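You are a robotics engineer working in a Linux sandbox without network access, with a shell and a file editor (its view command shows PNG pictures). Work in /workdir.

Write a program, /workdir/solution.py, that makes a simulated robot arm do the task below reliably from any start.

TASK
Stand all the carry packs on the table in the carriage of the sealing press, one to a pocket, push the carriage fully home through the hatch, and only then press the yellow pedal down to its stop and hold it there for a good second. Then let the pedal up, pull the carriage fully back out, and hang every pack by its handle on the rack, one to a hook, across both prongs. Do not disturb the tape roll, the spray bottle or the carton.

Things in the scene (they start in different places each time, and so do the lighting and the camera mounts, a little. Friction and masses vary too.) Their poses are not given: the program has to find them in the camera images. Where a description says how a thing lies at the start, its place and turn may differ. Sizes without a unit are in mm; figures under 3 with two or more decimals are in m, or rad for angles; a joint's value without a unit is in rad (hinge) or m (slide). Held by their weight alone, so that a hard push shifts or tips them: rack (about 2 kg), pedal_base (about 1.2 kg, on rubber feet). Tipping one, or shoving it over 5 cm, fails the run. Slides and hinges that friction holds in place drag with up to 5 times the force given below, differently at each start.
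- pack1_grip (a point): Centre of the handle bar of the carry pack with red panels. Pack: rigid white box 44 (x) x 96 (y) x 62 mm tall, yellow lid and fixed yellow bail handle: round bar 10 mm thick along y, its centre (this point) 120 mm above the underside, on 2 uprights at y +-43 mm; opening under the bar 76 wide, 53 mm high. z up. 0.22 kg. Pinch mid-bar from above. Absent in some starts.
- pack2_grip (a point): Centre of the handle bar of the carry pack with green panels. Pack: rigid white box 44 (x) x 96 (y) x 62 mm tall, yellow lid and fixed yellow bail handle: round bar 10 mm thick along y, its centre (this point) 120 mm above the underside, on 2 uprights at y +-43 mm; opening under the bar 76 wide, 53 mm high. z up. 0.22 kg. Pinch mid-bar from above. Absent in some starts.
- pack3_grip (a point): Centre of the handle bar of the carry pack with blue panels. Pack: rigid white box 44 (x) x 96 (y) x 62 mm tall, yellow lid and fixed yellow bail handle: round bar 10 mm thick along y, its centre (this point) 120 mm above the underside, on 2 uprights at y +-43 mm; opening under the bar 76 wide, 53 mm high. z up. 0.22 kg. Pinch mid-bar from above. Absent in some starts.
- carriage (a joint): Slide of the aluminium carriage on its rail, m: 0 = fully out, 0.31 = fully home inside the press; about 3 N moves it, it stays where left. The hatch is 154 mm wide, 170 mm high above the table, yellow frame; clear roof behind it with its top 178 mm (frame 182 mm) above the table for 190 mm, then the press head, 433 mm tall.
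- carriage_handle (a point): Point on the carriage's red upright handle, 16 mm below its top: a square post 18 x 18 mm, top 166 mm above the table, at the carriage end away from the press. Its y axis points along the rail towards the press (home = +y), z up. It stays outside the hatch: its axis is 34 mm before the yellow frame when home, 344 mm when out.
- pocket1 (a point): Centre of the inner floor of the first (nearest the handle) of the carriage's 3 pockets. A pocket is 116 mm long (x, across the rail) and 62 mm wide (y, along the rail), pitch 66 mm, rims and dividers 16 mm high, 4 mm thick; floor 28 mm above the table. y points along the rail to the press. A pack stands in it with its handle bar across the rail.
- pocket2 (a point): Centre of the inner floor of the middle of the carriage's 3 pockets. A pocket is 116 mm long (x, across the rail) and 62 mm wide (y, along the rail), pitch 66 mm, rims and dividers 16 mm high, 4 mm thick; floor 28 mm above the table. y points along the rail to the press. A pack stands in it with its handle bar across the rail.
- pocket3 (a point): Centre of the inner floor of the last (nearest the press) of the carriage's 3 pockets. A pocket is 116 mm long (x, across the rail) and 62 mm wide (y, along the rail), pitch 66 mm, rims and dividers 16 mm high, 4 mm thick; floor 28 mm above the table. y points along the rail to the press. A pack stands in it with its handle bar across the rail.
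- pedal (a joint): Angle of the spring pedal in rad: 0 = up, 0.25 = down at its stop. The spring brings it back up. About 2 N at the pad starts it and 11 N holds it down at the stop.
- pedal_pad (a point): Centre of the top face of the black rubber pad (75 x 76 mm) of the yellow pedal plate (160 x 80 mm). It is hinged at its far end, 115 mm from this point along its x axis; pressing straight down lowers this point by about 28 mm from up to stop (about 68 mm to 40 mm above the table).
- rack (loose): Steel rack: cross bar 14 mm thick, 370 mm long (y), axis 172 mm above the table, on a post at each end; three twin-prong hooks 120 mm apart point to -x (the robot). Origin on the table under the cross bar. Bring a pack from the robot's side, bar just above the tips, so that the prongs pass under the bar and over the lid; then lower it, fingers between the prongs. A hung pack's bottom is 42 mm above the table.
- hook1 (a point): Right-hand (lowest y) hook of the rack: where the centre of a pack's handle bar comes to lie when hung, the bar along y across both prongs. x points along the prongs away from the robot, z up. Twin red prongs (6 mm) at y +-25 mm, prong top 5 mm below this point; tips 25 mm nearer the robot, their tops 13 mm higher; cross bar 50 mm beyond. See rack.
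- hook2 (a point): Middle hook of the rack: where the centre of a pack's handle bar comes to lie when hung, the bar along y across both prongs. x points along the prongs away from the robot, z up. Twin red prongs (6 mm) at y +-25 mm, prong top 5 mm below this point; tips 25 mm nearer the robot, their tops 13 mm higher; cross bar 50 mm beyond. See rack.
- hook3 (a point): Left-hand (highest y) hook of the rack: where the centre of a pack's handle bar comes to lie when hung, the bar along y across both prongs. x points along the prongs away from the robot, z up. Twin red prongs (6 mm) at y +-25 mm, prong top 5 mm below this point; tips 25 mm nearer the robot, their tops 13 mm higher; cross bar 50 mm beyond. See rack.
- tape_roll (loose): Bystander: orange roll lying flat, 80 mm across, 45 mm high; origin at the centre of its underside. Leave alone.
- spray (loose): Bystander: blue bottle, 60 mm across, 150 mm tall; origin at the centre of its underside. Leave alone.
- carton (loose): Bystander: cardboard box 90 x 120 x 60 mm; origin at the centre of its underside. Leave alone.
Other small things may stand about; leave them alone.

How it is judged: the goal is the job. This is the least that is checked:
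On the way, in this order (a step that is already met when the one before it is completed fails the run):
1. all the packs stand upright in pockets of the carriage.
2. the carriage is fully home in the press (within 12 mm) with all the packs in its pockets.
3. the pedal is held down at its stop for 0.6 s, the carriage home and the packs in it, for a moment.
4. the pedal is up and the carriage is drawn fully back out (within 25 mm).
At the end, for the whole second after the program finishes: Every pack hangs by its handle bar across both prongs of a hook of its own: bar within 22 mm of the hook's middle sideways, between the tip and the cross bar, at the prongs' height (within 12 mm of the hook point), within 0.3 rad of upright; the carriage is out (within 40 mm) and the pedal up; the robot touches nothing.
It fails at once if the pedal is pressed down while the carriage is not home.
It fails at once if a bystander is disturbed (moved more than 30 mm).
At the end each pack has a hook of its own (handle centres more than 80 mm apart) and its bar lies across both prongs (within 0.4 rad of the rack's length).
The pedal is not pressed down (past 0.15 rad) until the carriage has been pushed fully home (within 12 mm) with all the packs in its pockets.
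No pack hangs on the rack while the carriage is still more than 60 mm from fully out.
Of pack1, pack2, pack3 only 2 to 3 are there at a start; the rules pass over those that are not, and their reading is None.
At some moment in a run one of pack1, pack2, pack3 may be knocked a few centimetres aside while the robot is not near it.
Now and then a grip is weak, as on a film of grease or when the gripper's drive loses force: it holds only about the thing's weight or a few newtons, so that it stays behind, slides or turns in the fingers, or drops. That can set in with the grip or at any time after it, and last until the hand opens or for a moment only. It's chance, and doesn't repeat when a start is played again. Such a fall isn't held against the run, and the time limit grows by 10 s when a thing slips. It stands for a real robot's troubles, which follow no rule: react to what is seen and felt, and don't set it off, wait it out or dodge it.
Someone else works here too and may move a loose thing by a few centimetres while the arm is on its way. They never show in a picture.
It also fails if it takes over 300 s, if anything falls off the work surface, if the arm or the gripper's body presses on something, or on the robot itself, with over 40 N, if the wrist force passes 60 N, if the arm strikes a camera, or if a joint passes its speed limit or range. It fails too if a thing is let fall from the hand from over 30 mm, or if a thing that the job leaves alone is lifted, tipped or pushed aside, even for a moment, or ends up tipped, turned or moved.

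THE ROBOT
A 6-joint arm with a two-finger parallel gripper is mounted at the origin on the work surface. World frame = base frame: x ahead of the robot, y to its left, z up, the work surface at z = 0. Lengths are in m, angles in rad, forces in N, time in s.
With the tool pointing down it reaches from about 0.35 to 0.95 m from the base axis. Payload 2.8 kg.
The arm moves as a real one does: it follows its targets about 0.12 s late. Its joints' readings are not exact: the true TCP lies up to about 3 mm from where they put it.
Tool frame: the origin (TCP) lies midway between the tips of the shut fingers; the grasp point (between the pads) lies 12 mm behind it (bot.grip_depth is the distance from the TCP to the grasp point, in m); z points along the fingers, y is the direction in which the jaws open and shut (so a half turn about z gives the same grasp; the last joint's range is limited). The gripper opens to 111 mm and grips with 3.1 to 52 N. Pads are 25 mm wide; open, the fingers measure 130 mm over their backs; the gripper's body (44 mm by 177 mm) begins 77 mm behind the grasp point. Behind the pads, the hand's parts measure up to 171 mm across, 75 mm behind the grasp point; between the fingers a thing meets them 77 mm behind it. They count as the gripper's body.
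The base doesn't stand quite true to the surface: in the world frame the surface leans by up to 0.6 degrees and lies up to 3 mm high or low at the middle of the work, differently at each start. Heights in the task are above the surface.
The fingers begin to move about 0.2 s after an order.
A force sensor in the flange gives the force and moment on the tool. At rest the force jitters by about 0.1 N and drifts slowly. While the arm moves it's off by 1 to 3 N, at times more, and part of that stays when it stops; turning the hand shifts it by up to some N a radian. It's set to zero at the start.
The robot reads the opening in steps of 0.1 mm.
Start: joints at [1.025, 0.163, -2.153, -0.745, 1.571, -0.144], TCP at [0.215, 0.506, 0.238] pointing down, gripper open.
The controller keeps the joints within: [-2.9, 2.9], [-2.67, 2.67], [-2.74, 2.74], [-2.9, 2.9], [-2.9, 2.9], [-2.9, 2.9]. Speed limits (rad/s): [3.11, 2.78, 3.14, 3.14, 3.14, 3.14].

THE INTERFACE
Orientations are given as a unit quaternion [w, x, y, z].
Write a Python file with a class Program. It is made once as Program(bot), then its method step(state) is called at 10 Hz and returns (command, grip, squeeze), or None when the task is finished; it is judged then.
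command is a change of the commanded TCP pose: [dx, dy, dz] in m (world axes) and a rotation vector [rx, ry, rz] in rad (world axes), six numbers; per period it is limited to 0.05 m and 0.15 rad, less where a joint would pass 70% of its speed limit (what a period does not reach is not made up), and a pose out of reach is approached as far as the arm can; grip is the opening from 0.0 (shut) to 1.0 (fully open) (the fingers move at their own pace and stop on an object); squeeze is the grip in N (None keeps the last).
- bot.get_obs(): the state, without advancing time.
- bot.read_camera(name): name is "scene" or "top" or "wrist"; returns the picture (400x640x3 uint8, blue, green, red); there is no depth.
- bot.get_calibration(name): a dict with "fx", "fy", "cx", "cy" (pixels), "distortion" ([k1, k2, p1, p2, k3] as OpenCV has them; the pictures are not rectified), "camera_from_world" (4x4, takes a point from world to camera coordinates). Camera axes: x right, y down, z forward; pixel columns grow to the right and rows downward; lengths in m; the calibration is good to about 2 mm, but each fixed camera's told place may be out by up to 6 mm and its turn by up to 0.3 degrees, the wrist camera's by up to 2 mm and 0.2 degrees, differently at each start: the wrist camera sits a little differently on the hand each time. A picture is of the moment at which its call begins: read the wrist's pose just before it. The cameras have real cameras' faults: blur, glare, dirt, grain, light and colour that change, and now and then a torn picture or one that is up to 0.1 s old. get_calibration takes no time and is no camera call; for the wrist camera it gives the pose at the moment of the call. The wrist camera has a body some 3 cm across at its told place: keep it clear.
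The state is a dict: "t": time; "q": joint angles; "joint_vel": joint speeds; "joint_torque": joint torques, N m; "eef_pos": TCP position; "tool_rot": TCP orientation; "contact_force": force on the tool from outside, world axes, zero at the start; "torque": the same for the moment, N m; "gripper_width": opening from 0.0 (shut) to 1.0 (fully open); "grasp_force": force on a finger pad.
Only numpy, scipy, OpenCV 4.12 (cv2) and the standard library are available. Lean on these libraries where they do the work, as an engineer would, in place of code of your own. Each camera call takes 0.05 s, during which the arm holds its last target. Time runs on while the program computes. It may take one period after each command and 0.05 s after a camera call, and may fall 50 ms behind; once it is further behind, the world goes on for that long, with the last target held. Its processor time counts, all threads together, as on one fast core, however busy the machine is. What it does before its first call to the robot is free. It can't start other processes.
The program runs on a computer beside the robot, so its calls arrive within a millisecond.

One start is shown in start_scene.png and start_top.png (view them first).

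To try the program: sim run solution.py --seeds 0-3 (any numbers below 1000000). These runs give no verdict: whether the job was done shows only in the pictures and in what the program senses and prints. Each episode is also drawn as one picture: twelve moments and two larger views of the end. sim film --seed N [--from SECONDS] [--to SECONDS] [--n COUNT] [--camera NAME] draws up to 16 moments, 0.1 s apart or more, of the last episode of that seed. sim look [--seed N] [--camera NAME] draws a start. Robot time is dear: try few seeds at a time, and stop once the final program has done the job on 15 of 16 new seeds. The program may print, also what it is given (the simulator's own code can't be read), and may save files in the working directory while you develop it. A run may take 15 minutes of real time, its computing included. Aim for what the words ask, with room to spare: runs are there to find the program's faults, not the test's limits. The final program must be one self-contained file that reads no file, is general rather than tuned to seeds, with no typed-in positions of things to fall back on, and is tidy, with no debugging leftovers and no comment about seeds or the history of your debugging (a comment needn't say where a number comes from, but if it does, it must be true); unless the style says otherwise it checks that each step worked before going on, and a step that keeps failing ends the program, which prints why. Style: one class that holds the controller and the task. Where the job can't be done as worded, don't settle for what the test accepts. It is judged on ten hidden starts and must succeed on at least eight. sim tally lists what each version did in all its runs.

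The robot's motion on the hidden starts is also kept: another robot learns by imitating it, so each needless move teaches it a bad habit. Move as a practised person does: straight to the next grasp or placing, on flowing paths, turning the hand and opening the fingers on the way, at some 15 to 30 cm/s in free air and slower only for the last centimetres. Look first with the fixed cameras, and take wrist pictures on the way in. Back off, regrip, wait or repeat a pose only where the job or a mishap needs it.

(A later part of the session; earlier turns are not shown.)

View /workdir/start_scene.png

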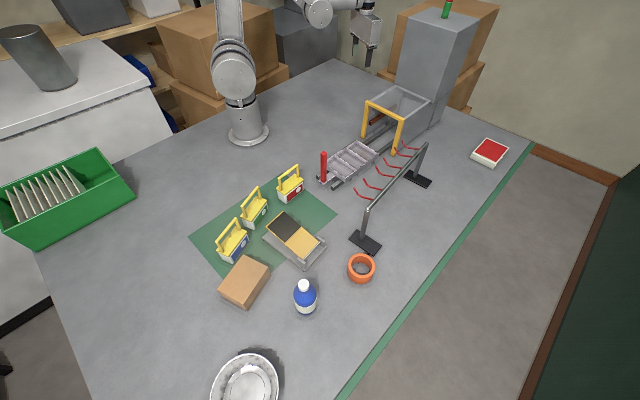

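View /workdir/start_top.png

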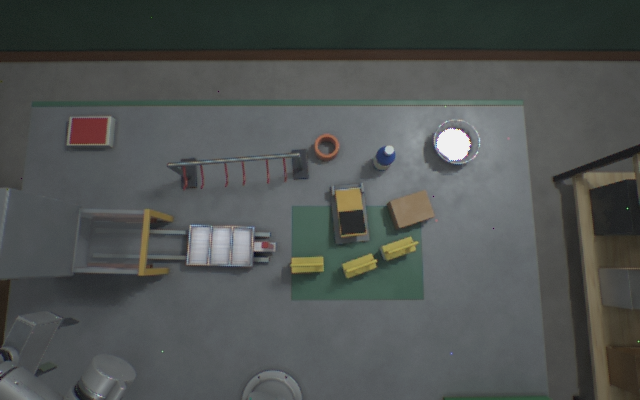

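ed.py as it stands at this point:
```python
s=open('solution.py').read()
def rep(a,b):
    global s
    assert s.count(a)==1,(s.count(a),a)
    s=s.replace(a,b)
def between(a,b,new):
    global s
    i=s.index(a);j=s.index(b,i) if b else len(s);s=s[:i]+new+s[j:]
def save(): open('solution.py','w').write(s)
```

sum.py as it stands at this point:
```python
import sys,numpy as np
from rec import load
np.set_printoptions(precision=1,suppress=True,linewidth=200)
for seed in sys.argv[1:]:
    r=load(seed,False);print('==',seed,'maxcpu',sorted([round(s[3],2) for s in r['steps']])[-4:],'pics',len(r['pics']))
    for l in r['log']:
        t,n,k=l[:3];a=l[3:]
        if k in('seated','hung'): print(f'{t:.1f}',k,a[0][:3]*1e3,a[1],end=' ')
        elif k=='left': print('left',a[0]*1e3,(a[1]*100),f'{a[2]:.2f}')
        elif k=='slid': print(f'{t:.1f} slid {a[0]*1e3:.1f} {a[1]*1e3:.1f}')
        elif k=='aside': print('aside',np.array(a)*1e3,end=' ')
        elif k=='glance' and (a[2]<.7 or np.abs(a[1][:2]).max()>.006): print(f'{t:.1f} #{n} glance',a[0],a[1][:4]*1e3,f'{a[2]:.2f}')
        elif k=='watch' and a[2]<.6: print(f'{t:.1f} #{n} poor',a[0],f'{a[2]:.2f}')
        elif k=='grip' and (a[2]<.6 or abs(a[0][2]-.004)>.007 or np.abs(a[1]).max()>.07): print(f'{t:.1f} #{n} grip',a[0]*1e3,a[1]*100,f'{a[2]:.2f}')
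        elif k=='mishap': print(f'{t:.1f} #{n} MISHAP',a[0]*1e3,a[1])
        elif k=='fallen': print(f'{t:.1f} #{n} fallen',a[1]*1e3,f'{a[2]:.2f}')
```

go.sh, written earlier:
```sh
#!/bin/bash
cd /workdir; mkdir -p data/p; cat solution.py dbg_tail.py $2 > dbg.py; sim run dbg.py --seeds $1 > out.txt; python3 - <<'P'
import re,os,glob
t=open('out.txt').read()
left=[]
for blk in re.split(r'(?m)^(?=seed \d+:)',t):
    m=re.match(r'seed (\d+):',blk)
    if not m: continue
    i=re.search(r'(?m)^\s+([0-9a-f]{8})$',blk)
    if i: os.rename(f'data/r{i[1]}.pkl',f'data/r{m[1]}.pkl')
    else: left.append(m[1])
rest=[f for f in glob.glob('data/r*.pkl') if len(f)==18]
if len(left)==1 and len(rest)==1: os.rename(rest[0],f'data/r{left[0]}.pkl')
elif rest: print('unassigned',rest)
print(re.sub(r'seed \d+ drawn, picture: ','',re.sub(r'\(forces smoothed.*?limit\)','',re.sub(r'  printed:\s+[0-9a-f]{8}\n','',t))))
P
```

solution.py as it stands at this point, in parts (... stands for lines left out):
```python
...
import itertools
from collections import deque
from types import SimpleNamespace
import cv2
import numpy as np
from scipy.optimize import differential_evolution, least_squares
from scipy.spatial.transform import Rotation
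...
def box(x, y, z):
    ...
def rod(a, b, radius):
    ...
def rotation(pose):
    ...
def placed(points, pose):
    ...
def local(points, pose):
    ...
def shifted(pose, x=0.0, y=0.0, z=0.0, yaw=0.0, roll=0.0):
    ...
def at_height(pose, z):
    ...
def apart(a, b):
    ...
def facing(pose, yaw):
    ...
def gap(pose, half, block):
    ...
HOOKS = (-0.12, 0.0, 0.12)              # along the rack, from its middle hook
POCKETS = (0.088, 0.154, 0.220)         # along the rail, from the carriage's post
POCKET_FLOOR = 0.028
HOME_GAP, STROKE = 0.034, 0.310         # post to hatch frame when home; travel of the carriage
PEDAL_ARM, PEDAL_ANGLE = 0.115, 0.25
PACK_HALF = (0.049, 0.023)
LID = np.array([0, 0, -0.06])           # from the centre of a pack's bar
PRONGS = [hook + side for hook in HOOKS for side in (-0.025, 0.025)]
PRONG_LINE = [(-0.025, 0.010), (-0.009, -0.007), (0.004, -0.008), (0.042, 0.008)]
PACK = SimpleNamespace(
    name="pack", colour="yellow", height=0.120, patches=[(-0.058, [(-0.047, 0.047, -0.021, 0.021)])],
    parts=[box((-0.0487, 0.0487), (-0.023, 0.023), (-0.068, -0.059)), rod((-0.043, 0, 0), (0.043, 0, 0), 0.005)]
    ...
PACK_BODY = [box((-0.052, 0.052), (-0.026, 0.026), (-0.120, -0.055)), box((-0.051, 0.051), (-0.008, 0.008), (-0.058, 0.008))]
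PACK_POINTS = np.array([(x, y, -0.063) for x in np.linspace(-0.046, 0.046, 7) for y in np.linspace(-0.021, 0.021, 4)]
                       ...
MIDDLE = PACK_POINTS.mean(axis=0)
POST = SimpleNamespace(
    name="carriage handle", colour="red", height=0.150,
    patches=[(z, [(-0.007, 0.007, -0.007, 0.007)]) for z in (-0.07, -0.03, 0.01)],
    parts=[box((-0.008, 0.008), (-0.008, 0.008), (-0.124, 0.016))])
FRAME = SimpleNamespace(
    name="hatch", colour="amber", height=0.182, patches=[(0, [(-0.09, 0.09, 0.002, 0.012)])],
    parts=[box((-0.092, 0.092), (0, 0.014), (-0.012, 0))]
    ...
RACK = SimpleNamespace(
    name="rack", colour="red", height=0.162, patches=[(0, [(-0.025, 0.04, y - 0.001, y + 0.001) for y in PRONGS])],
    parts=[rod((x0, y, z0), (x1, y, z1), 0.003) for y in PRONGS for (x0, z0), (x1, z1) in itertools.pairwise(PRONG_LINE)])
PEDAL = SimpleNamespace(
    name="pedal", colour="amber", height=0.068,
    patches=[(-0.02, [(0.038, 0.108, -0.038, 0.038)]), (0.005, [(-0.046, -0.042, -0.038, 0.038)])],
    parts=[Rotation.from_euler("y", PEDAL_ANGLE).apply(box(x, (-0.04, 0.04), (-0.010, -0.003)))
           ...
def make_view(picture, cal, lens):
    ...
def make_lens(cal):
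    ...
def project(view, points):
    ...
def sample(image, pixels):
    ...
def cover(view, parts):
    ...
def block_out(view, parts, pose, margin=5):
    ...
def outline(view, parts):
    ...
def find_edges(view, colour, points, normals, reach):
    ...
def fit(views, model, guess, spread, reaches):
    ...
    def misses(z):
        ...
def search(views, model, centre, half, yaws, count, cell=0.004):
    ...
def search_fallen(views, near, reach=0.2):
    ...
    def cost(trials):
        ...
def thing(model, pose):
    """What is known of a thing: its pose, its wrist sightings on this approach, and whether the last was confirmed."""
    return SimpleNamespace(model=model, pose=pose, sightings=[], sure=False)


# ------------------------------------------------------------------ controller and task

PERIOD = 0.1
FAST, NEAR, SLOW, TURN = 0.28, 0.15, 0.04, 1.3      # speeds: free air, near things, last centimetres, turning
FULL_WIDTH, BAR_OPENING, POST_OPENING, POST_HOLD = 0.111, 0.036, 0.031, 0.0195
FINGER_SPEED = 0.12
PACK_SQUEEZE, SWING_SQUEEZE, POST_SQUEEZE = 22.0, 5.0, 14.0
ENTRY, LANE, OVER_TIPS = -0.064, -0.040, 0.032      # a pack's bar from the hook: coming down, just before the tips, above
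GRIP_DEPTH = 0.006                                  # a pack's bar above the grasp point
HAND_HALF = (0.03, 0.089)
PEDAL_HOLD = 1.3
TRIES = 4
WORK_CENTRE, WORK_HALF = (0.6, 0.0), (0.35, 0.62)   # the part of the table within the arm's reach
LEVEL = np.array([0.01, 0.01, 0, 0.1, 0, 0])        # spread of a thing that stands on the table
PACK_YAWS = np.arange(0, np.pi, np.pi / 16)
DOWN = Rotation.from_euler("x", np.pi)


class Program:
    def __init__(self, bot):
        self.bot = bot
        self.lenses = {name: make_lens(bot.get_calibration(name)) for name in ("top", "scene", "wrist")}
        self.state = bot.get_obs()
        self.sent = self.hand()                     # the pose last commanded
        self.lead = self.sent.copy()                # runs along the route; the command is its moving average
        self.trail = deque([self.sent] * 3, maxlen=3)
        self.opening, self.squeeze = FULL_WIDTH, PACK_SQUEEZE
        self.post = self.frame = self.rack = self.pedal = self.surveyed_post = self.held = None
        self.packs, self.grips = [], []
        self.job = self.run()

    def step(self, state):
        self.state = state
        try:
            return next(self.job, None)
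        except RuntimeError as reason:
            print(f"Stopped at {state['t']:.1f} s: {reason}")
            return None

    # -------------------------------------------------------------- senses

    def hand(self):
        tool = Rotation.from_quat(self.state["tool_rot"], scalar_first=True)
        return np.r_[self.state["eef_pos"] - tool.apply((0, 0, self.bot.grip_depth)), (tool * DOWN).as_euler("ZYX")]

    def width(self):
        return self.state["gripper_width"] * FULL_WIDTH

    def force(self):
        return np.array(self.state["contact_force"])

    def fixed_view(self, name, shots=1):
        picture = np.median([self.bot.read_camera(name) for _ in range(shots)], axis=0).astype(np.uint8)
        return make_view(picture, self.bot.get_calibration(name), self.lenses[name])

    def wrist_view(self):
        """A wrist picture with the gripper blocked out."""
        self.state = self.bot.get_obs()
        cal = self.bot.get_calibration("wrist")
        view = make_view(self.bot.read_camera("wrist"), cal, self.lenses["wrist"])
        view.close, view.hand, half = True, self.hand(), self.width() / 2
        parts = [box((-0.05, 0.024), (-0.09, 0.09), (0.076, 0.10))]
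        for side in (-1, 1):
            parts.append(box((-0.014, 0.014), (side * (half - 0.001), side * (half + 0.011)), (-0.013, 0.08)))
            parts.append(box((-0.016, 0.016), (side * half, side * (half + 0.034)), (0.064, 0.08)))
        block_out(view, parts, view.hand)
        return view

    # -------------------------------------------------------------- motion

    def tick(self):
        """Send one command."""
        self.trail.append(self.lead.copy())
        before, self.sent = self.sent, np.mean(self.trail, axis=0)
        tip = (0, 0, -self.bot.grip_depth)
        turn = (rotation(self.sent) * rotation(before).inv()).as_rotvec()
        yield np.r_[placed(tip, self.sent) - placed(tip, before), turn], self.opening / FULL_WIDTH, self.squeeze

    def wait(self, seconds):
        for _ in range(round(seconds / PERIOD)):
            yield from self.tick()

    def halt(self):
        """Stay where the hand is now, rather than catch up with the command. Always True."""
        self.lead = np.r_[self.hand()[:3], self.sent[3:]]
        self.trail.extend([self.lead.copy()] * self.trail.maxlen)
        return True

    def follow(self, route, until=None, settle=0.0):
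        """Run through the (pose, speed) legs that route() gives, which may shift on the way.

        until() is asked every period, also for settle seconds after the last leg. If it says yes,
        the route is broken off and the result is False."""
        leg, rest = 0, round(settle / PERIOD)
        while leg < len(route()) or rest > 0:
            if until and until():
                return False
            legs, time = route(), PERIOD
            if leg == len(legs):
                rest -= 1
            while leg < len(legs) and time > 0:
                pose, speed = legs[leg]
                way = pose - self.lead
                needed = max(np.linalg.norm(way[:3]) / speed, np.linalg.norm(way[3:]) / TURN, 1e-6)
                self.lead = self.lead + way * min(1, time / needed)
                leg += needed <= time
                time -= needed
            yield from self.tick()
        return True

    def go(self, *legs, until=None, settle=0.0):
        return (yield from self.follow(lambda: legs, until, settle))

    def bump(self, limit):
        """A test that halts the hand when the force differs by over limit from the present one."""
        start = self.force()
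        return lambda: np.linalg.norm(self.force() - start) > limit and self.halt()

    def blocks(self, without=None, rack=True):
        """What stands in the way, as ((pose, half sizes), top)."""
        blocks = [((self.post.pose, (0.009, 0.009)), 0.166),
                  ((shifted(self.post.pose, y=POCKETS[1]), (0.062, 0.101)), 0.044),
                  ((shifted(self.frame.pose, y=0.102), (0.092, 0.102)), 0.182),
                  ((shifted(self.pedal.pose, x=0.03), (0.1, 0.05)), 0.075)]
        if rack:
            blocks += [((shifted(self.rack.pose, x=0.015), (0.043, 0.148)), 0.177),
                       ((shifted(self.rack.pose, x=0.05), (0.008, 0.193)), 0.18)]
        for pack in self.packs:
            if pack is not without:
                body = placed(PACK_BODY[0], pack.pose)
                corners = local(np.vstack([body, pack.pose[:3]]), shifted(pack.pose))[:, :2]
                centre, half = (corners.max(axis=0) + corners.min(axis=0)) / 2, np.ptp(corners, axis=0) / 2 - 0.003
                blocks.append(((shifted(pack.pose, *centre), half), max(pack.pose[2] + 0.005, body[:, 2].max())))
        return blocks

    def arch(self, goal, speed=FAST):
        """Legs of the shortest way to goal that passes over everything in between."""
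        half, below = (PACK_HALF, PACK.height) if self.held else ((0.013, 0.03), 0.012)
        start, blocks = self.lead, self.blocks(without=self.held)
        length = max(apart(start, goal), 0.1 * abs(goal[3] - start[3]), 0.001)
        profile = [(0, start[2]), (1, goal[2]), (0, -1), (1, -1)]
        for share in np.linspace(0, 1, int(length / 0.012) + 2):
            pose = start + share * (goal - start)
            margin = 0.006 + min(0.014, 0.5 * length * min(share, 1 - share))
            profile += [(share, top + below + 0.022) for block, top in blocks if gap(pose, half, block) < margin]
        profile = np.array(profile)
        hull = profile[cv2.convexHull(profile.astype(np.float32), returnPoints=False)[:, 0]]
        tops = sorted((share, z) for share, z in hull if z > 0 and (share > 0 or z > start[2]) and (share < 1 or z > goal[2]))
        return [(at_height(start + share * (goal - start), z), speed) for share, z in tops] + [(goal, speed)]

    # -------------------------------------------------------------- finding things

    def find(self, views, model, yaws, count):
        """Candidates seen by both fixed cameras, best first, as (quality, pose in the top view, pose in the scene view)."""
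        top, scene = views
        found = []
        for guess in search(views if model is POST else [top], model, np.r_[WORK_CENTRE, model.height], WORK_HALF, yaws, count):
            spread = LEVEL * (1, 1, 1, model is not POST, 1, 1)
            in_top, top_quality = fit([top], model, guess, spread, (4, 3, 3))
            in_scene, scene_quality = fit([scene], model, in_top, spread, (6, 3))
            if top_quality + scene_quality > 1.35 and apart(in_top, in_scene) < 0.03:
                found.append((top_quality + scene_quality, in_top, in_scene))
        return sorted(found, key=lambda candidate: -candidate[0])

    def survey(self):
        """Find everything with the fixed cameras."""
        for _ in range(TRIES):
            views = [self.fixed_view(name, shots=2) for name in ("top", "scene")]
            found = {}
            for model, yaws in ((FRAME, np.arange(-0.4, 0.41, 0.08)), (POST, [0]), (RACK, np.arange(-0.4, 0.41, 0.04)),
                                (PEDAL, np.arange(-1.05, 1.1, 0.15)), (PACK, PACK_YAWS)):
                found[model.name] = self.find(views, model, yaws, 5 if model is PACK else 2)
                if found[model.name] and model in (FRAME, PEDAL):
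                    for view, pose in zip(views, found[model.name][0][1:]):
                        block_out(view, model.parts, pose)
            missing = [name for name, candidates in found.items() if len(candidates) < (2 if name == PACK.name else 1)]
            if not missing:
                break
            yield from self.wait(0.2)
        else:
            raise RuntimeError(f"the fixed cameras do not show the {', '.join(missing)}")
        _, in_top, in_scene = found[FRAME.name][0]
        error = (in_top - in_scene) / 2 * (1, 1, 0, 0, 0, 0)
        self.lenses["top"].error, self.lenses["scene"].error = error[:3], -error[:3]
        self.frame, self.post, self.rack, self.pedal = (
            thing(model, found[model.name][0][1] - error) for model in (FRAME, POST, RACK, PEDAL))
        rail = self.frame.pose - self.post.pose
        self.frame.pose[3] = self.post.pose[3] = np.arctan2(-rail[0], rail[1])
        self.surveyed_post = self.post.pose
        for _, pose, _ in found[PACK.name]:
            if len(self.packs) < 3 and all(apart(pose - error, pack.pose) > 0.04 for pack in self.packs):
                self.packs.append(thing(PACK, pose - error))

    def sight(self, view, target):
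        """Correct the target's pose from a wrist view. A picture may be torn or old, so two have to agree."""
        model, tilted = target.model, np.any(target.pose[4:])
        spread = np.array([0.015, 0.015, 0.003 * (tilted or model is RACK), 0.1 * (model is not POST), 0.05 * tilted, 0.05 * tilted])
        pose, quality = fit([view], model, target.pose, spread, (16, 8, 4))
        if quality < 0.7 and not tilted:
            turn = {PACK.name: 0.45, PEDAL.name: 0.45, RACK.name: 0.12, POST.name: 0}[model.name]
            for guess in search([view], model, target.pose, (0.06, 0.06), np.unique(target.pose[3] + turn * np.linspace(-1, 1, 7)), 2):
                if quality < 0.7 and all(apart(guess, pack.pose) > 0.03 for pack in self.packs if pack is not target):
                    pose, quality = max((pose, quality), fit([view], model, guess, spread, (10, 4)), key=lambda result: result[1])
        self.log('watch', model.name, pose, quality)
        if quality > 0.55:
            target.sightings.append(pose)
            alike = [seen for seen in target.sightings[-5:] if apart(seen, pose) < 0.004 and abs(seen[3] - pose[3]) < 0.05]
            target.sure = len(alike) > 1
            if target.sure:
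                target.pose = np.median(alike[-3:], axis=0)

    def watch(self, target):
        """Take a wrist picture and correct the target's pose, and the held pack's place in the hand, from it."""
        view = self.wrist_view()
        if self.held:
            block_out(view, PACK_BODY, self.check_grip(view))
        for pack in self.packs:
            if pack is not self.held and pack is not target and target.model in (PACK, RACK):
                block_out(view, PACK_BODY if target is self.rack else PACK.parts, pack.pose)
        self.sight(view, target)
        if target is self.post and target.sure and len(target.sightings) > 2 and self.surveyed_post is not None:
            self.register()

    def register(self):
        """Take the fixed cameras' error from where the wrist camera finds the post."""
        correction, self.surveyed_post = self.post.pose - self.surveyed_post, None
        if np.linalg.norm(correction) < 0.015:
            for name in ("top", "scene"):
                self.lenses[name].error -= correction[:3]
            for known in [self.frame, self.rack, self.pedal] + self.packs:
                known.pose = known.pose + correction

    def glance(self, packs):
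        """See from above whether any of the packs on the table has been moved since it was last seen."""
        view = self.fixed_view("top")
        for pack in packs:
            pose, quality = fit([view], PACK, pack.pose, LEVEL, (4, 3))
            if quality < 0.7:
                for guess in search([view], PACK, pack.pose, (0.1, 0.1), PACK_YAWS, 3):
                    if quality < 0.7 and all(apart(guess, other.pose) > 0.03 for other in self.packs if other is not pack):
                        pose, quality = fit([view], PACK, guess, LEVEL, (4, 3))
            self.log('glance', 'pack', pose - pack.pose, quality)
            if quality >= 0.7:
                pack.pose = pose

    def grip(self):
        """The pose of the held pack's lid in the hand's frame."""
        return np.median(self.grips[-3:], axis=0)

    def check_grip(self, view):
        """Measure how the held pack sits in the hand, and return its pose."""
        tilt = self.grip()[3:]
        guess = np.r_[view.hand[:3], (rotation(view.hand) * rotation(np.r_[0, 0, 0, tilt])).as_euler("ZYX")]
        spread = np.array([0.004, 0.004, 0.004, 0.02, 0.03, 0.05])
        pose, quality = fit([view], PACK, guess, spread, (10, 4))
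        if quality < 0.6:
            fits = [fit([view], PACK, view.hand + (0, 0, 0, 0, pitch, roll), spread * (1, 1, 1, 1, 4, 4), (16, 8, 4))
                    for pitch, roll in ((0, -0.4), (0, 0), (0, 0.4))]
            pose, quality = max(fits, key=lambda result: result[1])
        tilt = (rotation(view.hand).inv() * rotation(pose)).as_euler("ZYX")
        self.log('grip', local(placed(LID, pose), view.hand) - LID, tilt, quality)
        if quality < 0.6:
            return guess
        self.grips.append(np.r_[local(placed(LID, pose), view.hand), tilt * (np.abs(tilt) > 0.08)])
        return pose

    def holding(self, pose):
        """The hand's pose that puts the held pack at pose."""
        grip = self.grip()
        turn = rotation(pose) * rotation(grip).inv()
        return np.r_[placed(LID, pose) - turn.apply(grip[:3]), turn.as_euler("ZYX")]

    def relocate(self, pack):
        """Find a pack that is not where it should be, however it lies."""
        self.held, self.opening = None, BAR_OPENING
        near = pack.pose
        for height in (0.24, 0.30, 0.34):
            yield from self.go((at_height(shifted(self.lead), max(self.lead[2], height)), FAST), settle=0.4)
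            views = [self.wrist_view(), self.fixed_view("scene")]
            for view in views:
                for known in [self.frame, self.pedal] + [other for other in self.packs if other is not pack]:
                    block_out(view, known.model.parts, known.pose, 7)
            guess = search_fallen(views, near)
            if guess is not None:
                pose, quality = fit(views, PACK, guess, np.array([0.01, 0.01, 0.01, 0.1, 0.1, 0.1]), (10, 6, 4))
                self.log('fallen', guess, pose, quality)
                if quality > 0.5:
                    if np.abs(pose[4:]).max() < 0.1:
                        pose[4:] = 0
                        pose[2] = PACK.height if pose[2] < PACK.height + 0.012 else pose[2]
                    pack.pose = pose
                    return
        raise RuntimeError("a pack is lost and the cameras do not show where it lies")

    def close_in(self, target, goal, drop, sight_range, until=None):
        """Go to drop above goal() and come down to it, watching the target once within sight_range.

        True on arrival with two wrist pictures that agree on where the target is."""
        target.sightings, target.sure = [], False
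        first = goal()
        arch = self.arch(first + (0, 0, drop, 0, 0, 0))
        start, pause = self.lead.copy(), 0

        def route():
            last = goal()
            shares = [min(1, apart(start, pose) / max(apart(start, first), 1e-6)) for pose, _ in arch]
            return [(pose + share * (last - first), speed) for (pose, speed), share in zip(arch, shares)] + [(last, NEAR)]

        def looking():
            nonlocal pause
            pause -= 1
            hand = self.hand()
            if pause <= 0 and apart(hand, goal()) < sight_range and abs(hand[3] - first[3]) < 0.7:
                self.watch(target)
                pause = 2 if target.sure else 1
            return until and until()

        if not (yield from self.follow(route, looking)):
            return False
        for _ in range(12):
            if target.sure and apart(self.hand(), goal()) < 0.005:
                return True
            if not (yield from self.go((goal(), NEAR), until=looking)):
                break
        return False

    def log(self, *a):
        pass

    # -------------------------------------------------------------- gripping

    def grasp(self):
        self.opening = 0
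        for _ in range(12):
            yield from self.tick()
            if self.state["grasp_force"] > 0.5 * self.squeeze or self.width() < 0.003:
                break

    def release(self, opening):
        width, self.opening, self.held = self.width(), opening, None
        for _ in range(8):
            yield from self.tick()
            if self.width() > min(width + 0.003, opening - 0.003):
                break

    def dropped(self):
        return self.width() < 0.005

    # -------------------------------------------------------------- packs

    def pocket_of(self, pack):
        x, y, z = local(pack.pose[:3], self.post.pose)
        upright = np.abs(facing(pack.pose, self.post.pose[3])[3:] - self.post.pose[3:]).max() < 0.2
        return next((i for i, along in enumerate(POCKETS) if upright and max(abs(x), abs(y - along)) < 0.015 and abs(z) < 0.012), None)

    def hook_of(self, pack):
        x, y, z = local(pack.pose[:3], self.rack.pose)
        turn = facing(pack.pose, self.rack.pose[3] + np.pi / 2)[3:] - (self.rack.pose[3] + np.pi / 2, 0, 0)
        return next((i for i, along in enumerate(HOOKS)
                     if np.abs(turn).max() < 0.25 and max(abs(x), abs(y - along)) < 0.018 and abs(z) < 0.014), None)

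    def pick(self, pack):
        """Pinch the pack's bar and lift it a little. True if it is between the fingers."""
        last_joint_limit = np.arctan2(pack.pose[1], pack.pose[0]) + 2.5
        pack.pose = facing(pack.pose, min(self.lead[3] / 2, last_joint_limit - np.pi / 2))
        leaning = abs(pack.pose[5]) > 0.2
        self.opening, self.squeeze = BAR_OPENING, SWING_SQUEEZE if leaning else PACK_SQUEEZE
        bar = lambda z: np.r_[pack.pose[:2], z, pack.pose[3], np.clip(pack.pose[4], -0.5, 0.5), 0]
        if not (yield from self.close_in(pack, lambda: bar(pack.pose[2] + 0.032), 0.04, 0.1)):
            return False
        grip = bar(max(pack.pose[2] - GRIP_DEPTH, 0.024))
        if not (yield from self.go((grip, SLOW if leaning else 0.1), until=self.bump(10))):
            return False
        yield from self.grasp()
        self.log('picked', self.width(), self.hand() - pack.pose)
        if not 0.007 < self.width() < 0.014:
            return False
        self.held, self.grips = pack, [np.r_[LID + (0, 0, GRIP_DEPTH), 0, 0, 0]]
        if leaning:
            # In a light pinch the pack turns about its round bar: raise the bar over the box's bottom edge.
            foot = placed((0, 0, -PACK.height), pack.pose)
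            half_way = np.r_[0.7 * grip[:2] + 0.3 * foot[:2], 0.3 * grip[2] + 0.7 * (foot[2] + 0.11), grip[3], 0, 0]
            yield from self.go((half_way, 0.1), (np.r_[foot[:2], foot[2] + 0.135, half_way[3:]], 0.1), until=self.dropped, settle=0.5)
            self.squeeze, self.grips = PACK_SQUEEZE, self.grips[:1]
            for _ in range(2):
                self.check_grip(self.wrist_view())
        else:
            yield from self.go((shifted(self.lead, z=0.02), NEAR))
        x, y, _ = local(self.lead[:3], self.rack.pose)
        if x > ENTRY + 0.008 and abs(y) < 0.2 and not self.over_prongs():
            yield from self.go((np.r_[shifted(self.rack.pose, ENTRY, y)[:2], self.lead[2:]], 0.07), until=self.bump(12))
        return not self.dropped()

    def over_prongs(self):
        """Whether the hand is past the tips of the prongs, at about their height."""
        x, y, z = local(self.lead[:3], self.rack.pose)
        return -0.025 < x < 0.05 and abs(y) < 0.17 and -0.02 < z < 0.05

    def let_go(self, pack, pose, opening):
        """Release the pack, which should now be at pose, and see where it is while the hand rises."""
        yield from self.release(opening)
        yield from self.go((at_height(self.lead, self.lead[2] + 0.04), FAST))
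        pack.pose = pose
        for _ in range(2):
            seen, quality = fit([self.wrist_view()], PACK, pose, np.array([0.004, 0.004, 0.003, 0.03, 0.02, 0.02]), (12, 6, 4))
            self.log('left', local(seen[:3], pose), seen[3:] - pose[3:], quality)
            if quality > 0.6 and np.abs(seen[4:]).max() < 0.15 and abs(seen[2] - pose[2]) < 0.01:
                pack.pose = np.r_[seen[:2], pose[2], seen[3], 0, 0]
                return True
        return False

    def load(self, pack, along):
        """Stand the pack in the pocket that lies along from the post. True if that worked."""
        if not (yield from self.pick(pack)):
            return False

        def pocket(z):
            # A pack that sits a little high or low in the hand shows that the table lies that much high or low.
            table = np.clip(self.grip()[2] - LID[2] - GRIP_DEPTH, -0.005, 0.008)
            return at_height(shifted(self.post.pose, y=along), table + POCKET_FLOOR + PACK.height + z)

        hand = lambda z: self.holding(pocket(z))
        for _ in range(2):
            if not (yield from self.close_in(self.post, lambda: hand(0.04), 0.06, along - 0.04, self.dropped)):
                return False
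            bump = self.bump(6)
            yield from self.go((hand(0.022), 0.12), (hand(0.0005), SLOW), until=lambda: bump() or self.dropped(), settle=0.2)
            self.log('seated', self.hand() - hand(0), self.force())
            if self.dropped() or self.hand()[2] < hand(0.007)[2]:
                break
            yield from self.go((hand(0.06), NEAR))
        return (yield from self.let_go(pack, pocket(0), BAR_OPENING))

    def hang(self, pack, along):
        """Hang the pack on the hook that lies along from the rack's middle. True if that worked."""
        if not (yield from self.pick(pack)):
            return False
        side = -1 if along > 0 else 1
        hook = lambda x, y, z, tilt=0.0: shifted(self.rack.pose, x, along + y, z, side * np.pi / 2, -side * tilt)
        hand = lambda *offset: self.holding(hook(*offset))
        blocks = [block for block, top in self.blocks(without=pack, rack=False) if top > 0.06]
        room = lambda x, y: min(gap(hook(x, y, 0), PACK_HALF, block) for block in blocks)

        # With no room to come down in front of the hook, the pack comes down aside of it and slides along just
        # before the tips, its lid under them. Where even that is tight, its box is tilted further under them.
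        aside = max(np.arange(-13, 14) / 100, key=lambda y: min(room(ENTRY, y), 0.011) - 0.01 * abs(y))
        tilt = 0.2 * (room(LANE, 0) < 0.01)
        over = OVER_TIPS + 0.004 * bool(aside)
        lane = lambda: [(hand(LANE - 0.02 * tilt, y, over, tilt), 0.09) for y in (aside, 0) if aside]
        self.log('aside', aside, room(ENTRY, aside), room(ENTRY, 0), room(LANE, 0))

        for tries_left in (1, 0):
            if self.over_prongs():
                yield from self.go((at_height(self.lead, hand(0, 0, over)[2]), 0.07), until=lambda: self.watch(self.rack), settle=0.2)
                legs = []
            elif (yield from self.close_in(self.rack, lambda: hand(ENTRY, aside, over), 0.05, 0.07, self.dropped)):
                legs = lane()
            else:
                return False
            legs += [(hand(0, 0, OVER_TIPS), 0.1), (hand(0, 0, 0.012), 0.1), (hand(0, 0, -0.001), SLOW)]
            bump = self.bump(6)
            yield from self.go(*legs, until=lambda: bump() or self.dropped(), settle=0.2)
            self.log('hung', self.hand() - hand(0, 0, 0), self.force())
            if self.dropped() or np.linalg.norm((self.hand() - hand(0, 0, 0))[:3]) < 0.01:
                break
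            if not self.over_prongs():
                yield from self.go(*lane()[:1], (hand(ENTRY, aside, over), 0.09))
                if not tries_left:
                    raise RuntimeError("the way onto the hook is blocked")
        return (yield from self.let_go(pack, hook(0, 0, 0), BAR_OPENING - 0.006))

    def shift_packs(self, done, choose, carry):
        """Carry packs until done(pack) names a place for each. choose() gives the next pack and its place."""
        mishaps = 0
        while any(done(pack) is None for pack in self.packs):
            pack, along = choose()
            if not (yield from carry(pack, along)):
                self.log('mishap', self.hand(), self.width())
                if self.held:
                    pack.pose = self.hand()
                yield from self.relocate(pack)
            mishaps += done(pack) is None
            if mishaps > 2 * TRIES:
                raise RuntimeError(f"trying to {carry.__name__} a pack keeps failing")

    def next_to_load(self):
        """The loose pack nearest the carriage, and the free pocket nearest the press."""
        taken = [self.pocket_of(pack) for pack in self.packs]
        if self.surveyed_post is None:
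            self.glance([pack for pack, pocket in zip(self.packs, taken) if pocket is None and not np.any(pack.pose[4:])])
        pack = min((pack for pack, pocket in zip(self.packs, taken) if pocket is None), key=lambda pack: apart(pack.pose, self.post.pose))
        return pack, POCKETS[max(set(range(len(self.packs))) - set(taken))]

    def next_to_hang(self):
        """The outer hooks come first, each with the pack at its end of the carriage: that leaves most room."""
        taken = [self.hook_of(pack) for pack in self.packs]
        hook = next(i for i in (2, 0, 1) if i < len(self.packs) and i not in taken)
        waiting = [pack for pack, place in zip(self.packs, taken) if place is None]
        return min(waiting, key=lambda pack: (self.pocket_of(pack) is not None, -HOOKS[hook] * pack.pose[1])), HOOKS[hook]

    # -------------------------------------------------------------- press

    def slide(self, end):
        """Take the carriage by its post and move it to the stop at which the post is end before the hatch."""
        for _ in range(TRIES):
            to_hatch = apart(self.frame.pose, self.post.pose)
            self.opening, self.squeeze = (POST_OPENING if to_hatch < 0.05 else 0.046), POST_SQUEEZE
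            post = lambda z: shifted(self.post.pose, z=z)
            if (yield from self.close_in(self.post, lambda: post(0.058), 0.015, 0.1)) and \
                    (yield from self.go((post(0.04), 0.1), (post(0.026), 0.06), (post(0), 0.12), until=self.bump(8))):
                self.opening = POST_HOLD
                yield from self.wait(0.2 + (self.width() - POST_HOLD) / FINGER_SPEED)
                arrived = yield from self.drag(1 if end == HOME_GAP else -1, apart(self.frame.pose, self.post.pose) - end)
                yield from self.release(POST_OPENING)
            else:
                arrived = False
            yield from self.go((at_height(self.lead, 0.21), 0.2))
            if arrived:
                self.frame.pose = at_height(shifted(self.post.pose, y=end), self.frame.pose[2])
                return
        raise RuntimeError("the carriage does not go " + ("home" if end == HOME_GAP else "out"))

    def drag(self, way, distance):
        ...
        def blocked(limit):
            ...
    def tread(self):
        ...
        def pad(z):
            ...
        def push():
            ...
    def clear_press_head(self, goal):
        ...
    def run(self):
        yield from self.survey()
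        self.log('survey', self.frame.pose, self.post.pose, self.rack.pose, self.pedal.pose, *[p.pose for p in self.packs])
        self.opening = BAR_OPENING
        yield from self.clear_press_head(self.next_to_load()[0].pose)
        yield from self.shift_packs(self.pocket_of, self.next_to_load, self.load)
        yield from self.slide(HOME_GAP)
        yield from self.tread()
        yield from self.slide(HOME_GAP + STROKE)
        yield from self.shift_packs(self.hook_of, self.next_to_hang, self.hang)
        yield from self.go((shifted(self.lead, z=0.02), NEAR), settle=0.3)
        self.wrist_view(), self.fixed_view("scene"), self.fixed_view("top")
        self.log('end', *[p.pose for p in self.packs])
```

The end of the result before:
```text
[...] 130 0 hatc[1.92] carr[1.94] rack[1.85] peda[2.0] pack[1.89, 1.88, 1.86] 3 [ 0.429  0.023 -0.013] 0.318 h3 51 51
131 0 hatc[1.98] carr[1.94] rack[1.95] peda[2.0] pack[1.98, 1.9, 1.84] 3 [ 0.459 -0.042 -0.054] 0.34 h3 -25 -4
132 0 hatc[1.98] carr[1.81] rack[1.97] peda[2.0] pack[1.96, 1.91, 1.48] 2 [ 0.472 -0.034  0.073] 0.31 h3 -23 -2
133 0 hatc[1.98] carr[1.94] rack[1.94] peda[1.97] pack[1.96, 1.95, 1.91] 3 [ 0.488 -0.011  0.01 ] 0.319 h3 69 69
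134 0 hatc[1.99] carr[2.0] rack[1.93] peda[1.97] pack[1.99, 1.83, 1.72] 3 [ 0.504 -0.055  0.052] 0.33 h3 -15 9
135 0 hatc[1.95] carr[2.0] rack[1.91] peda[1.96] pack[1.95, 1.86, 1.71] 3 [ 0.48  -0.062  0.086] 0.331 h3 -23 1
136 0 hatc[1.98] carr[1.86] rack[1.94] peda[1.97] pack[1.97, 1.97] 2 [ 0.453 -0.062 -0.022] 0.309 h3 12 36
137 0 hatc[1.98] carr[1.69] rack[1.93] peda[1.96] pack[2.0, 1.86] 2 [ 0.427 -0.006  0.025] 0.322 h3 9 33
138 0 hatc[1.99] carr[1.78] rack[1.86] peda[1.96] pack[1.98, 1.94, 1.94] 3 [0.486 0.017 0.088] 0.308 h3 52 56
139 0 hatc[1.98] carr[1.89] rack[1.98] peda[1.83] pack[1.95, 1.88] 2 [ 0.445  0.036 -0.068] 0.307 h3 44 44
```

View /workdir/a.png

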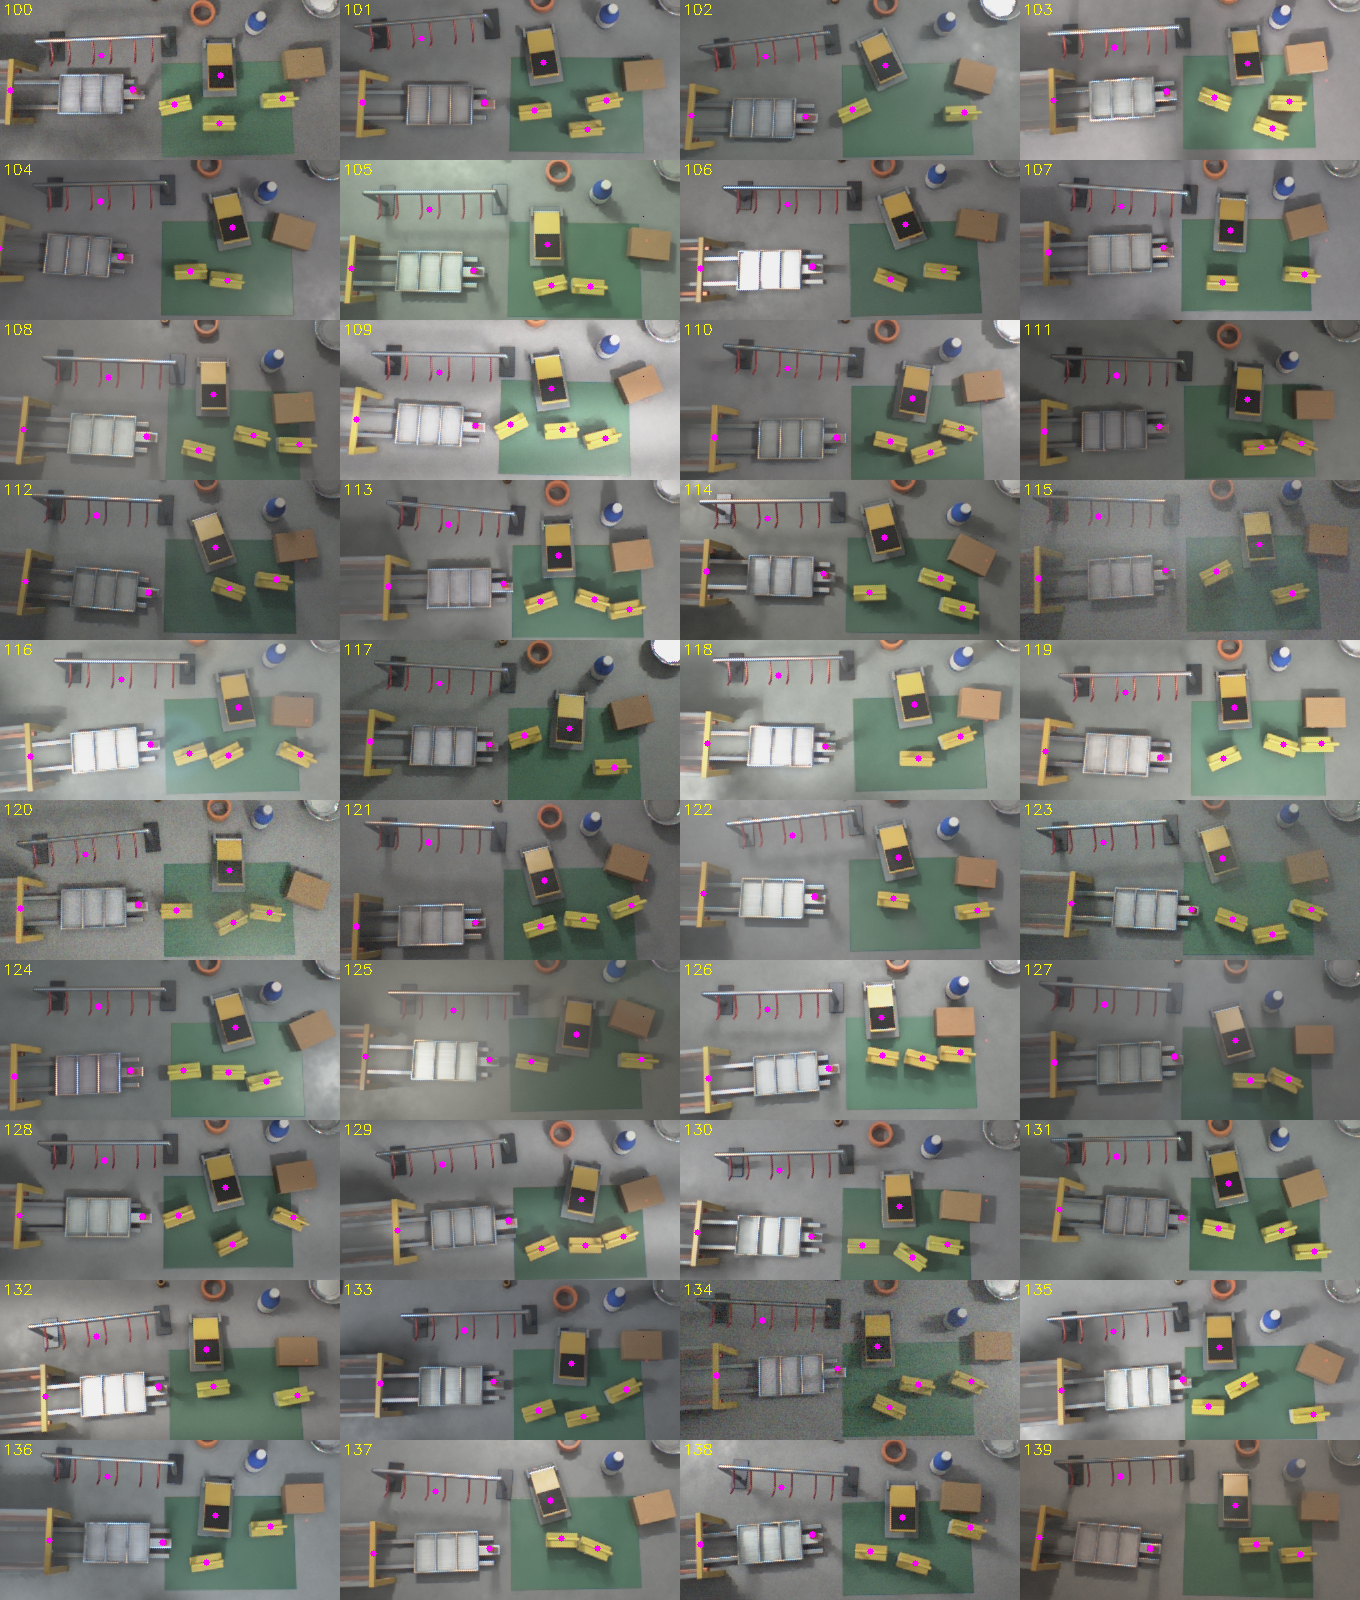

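```bash
cd /workdir; python3 - <<'E'
from ed import *
rep("top_quality + scene_quality > 1.35 and","top_quality + scene_quality > (1.4 if model is PACK else 1.15) and")
rep("all(apart(pose - error, pack.pose) > 0.04 for pack in self.packs)","all(gap(pose - error, PACK_HALF, (pack.pose, PACK_HALF)) > -0.01 for pack in self.packs)")
between("        yield from self.shift_packs(self.hook_of",None,'''        for _ in range(TRIES):
            yield from self.shift_packs(self.hook_of, self.next_to_hang, self.hang)
            if (yield from self.all_hanging()):
                return
        raise RuntimeError("the packs do not stay on the rack")
''')
rep("    # -------------------------------------------------------------- press",'''    def all_hanging(self):
        """Look over the rack from above the last hook. True if every pack still hangs where it was left."""
        yield from self.go((shifted(self.lead, z=0.025), NEAR), settle=0.2)
        doubtful = self.packs
        for _ in range(8):
            views = self.wrist_view(), self.fixed_view("scene")
            doubtful = [pack for pack in doubtful if not any(self.still_at(view, pack.pose) is not None for view in views)]
            if not doubtful:
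                return True
            yield from self.wait(0.2)
        yield from self.relocate(doubtful[0])
        return False

    # -------------------------------------------------------------- press''')
between("        for _ in range(2):\n            seen, quality","    def load(",'''        for _ in range(2):
            seen = self.still_at(self.wrist_view(), pose)
            if seen is not None:
                pack.pose = seen
                return True
        return False

    def still_at(self, view, pose):
        """The pose of a pack that the view shows upright at about pose, else None."""
        seen, quality = fit([view], PACK, pose, np.array([0.005, 0.005, 0.003, 0.03, 0.02, 0.02]), (12, 6, 4) if view.close else (5, 3))
        self.log('left', local(seen[:3], pose), seen[3:] - pose[3:], quality)
        if quality > 0.6 and np.abs(seen[4:]).max() < 0.13 and abs(seen[2] - pose[2]) < 0.012 and apart(seen, pose) < 0.02:
            return np.r_[seen[:2], pose[2], seen[3], 0, 0]
        return None

''')
save()
E
./go.sh 103,114,131,125; python3 sum.py 103 114 131 125
```

```text
seed 103: ran (64.49 s, 0.29 s of it while the program computed)
  peaks : {'wrist_N': 40.14, 'joint_speed': 0.52}; upsets: ['pack1 was moved 18 mm at 2.7 s', 'pack2 knocked at 25.0 s']
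seed 114: ran (66.3 s, 0.3 s of it while the program computed)
  peaks : {'wrist_N': 38.01, 'joint_speed': 0.61}; upsets: ['pack1 knocked at 9.5 s']
seed 131: ran (63.63 s, 0.28 s of it while the program computed)
  peaks : {'wrist_N': 40.7, 'joint_speed': 0.59}
seed 125: ran (50.25 s, 0.3 s of it while the program computed)
  peaks : {'wrist_N': 40.74, 'joint_speed': 0.58}; upsets: ['pack1 was moved 32 mm at 10.4 s']
/workdir/pics/film_85_103.png
/workdir/pics/film_85_114.png
/workdir/pics/film_85_125.png
/workdir/pics/film_85_131.png
4 run

== 103 maxcpu [0.1, 0.11, 0.14, 0.73] pics 76
6.1 #7 grip [-2.2 -0.1 -3.7] [-0.3 -0.  -1.4] 1.00
8.1 seated [0.1 0.3 2.5] [-2.2 -2.8 -1.7] left [ 0.1  0.5 -1.4] [-0.3  0.3  0.1] 1.00
15.9 seated [0.1 0.3 2.5] [-1.8 -2.2 -2.8] left [-0.9  0.3 -0.1] [ 0.2 -0.9  0. ] 1.00
23.6 seated [0.1 0.6 2.5] [-1.7 -1.8 -3.3] left [ 0.2  0.  -3.6] [ 0.8  1.1 -0.4] 0.99
28.6 slid 274.6 272.0
41.8 slid -309.1 -308.5
aside [-10.   11.    1.    1.5] 48.5 hung [1.3 0.8 1.1] [-5.3 -0.5 -2.5] left [ 0.4  1.  -3.3] [-1.7  1.4 -0.2] 0.94
aside [ 0.  25.6 25.6 28.2] 55.3 hung [1.1 0.3 1.5] [-1.   1.2 -3.3] left [ 0.8 -0.8 -2.3] [ 1.6  0.3 -0.4] 0.94
aside [ 0.  21.9 21.9 21.5] 62.1 hung [1.  0.6 1.5] [-0.   0.9 -2.2] left [ 0.9 -1.1 -4.8] [ 0.4  0.3 -0.4] 0.94
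left [ 3.3  1.8 -3.9] [0.2 0.2 0.4] 0.93
left [-0.1  0.4 -5.8] [-0.6  0.1 -0.1] 0.79
left [0.3 0.7 0.6] [-1.7 -0.1 -0.3] 0.88
== 114 maxcpu [0.11, 0.12, 0.12, 0.68] pics 78
7.9 seated [0.  0.6 2.5] [-1.9 -2.8 -2.7] left [-0.4  0.6 -3.4] [-0.  -0.   0.3] 1.00
10.4 #14 poor pack 0.39
10.6 #15 poor pack 0.00
10.7 #16 poor pack 0.47
17.0 seated [0.1 0.4 2.5] [-2.6 -1.6 -2.7] left [-1.5  0.5 -5.3] [0.2 0.4 0.1] 0.99
25.1 seated [-0.2  2.1  2.4] [-2.  -1.5 -1.8] left [-0.6  0.5 -4. ] [ 0.7 -0.   0. ] 1.00
30.2 slid 287.2 282.3
42.9 slid -308.8 -308.1
aside [-30.   19.8 -10.2 -10.2] 50.0 hung [1.2 0.9 1.4] [-6.  -0.2 -2.6] left [ 0.   0.9 -2. ] [0.1 0.3 0.2] 0.91
aside [ 0.  23.3 23.3 47.3] 57.0 hung [1.1 0.4 1.6] [-1.   1.4 -2.4] left [ 1.7  1.7 -3.1] [1.8 2.9 1.2] 0.92
aside [ 0.  21.  21.  20.6] 64.0 hung [1.1 0.6 1.6] [ 0.8  1.9 -3.1] left [ 1.1  0.3 -3.5] [1.1 2.2 0.4] 0.94
left [ 2.6  0.3 -0.4] [-0.3 -0.3  0. ] 0.93
left [-2.4 -1.6  0.4] [-0.2  0.2 -0.3] 0.81
left [ 2.1 -0.2 -2.8] [-1.1  5.3  0.4] 0.83
== 131 maxcpu [0.1, 0.1, 0.13, 0.75] pics 73
7.9 seated [0.  0.5 2.5] [-3.4  0.8 -1.7] left [-1.2  0.6  2.4] [ 0.3 -1.9  0.2] 1.00
13.6 #17 poor carriage handle 0.00
15.4 seated [0.1 0.  2.5] [-3.4  0.9 -1.3] left [-0.6  0.  -0.4] [ 0.8 -1.2  0.1] 1.00
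23.2 seated [ 0.1 -1.3  2.5] [-3.8  0.5 -2. ] left [-0.5 -0.3 -0.5] [ 0.6 -0.  -0.7] 1.00
28.2 slid 306.2 306.7
40.6 slid -310.5 -309.9
aside [-40.   13.9 -26.1  -5. ] 47.3 hung [1.2 0.9 1.6] [-3.5  4.3 -1.7] left [ 0.7  1.7 -3.3] [-1.2  1.4 -0.3] 0.92
aside [ 0.  34.5 34.5 58.5] 54.3 hung [1.1 0.3 1.6] [ 0.4  0.6 -2.5] left [ 1.5 -0.9 -4.1] [2.2 1.4 1.5] 0.94
aside [ 0.  21.2 21.2 20.3] 61.3 hung [1.1 0.5 1.6] [ 1.   0.7 -2.6] left [ 2.4 -0.6 -5.4] [1.  2.5 1.5] 0.94
left [ 0.5  1.  -0.1] [ 0.  -0.   0.1] 0.82
left [-0.8 -0.7 -2.1] [ 0.6  0.3 -2.5] 0.93
left [ 6.   0.3 -9.3] [-0.8 11.8  1.1] 0.88
== 125 maxcpu [0.1, 0.11, 0.11, 0.66] pics 59
6.2 #8 poor carriage handle 0.00
8.1 seated [-0.   0.6  2.5] [-0.1 -3.6 -3.3] left [ 0.   0.1 -0.8] [0.5 0.5 0.4] 1.00
14.9 #20 poor carriage handle 0.00
16.5 seated [-0.   0.6  2.5] [-0.4 -3.2 -3.2] left [-3.1  0.   3.5] [ 0.3 -5.7 -0.3] 1.00
21.5 slid 306.2 307.1
34.7 slid -310.0 -309.5
aside [ 0.  44.9 44.9 68.9] 41.0 hung [1.1 0.1 1.5] [-1.1  2.  -3. ] left [ 2.2 -0.  -3.5] [-0.   3.1  0.7] 0.92
aside [ 0.  19.8 19.8 19.8] 47.9 hung [1.1 0.4 1.5] [-0.7  2.  -3.1] left [ 1.6 -0.3 -3.7] [ 0.7  1.8 -0.7] 0.93
left [-1.6  0.8  0.2] [-0.4  0.1 -0.2] 0.88
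left [-1.   0.3 -5.1] [-0.6  0.2 -0.6] 0.79
```

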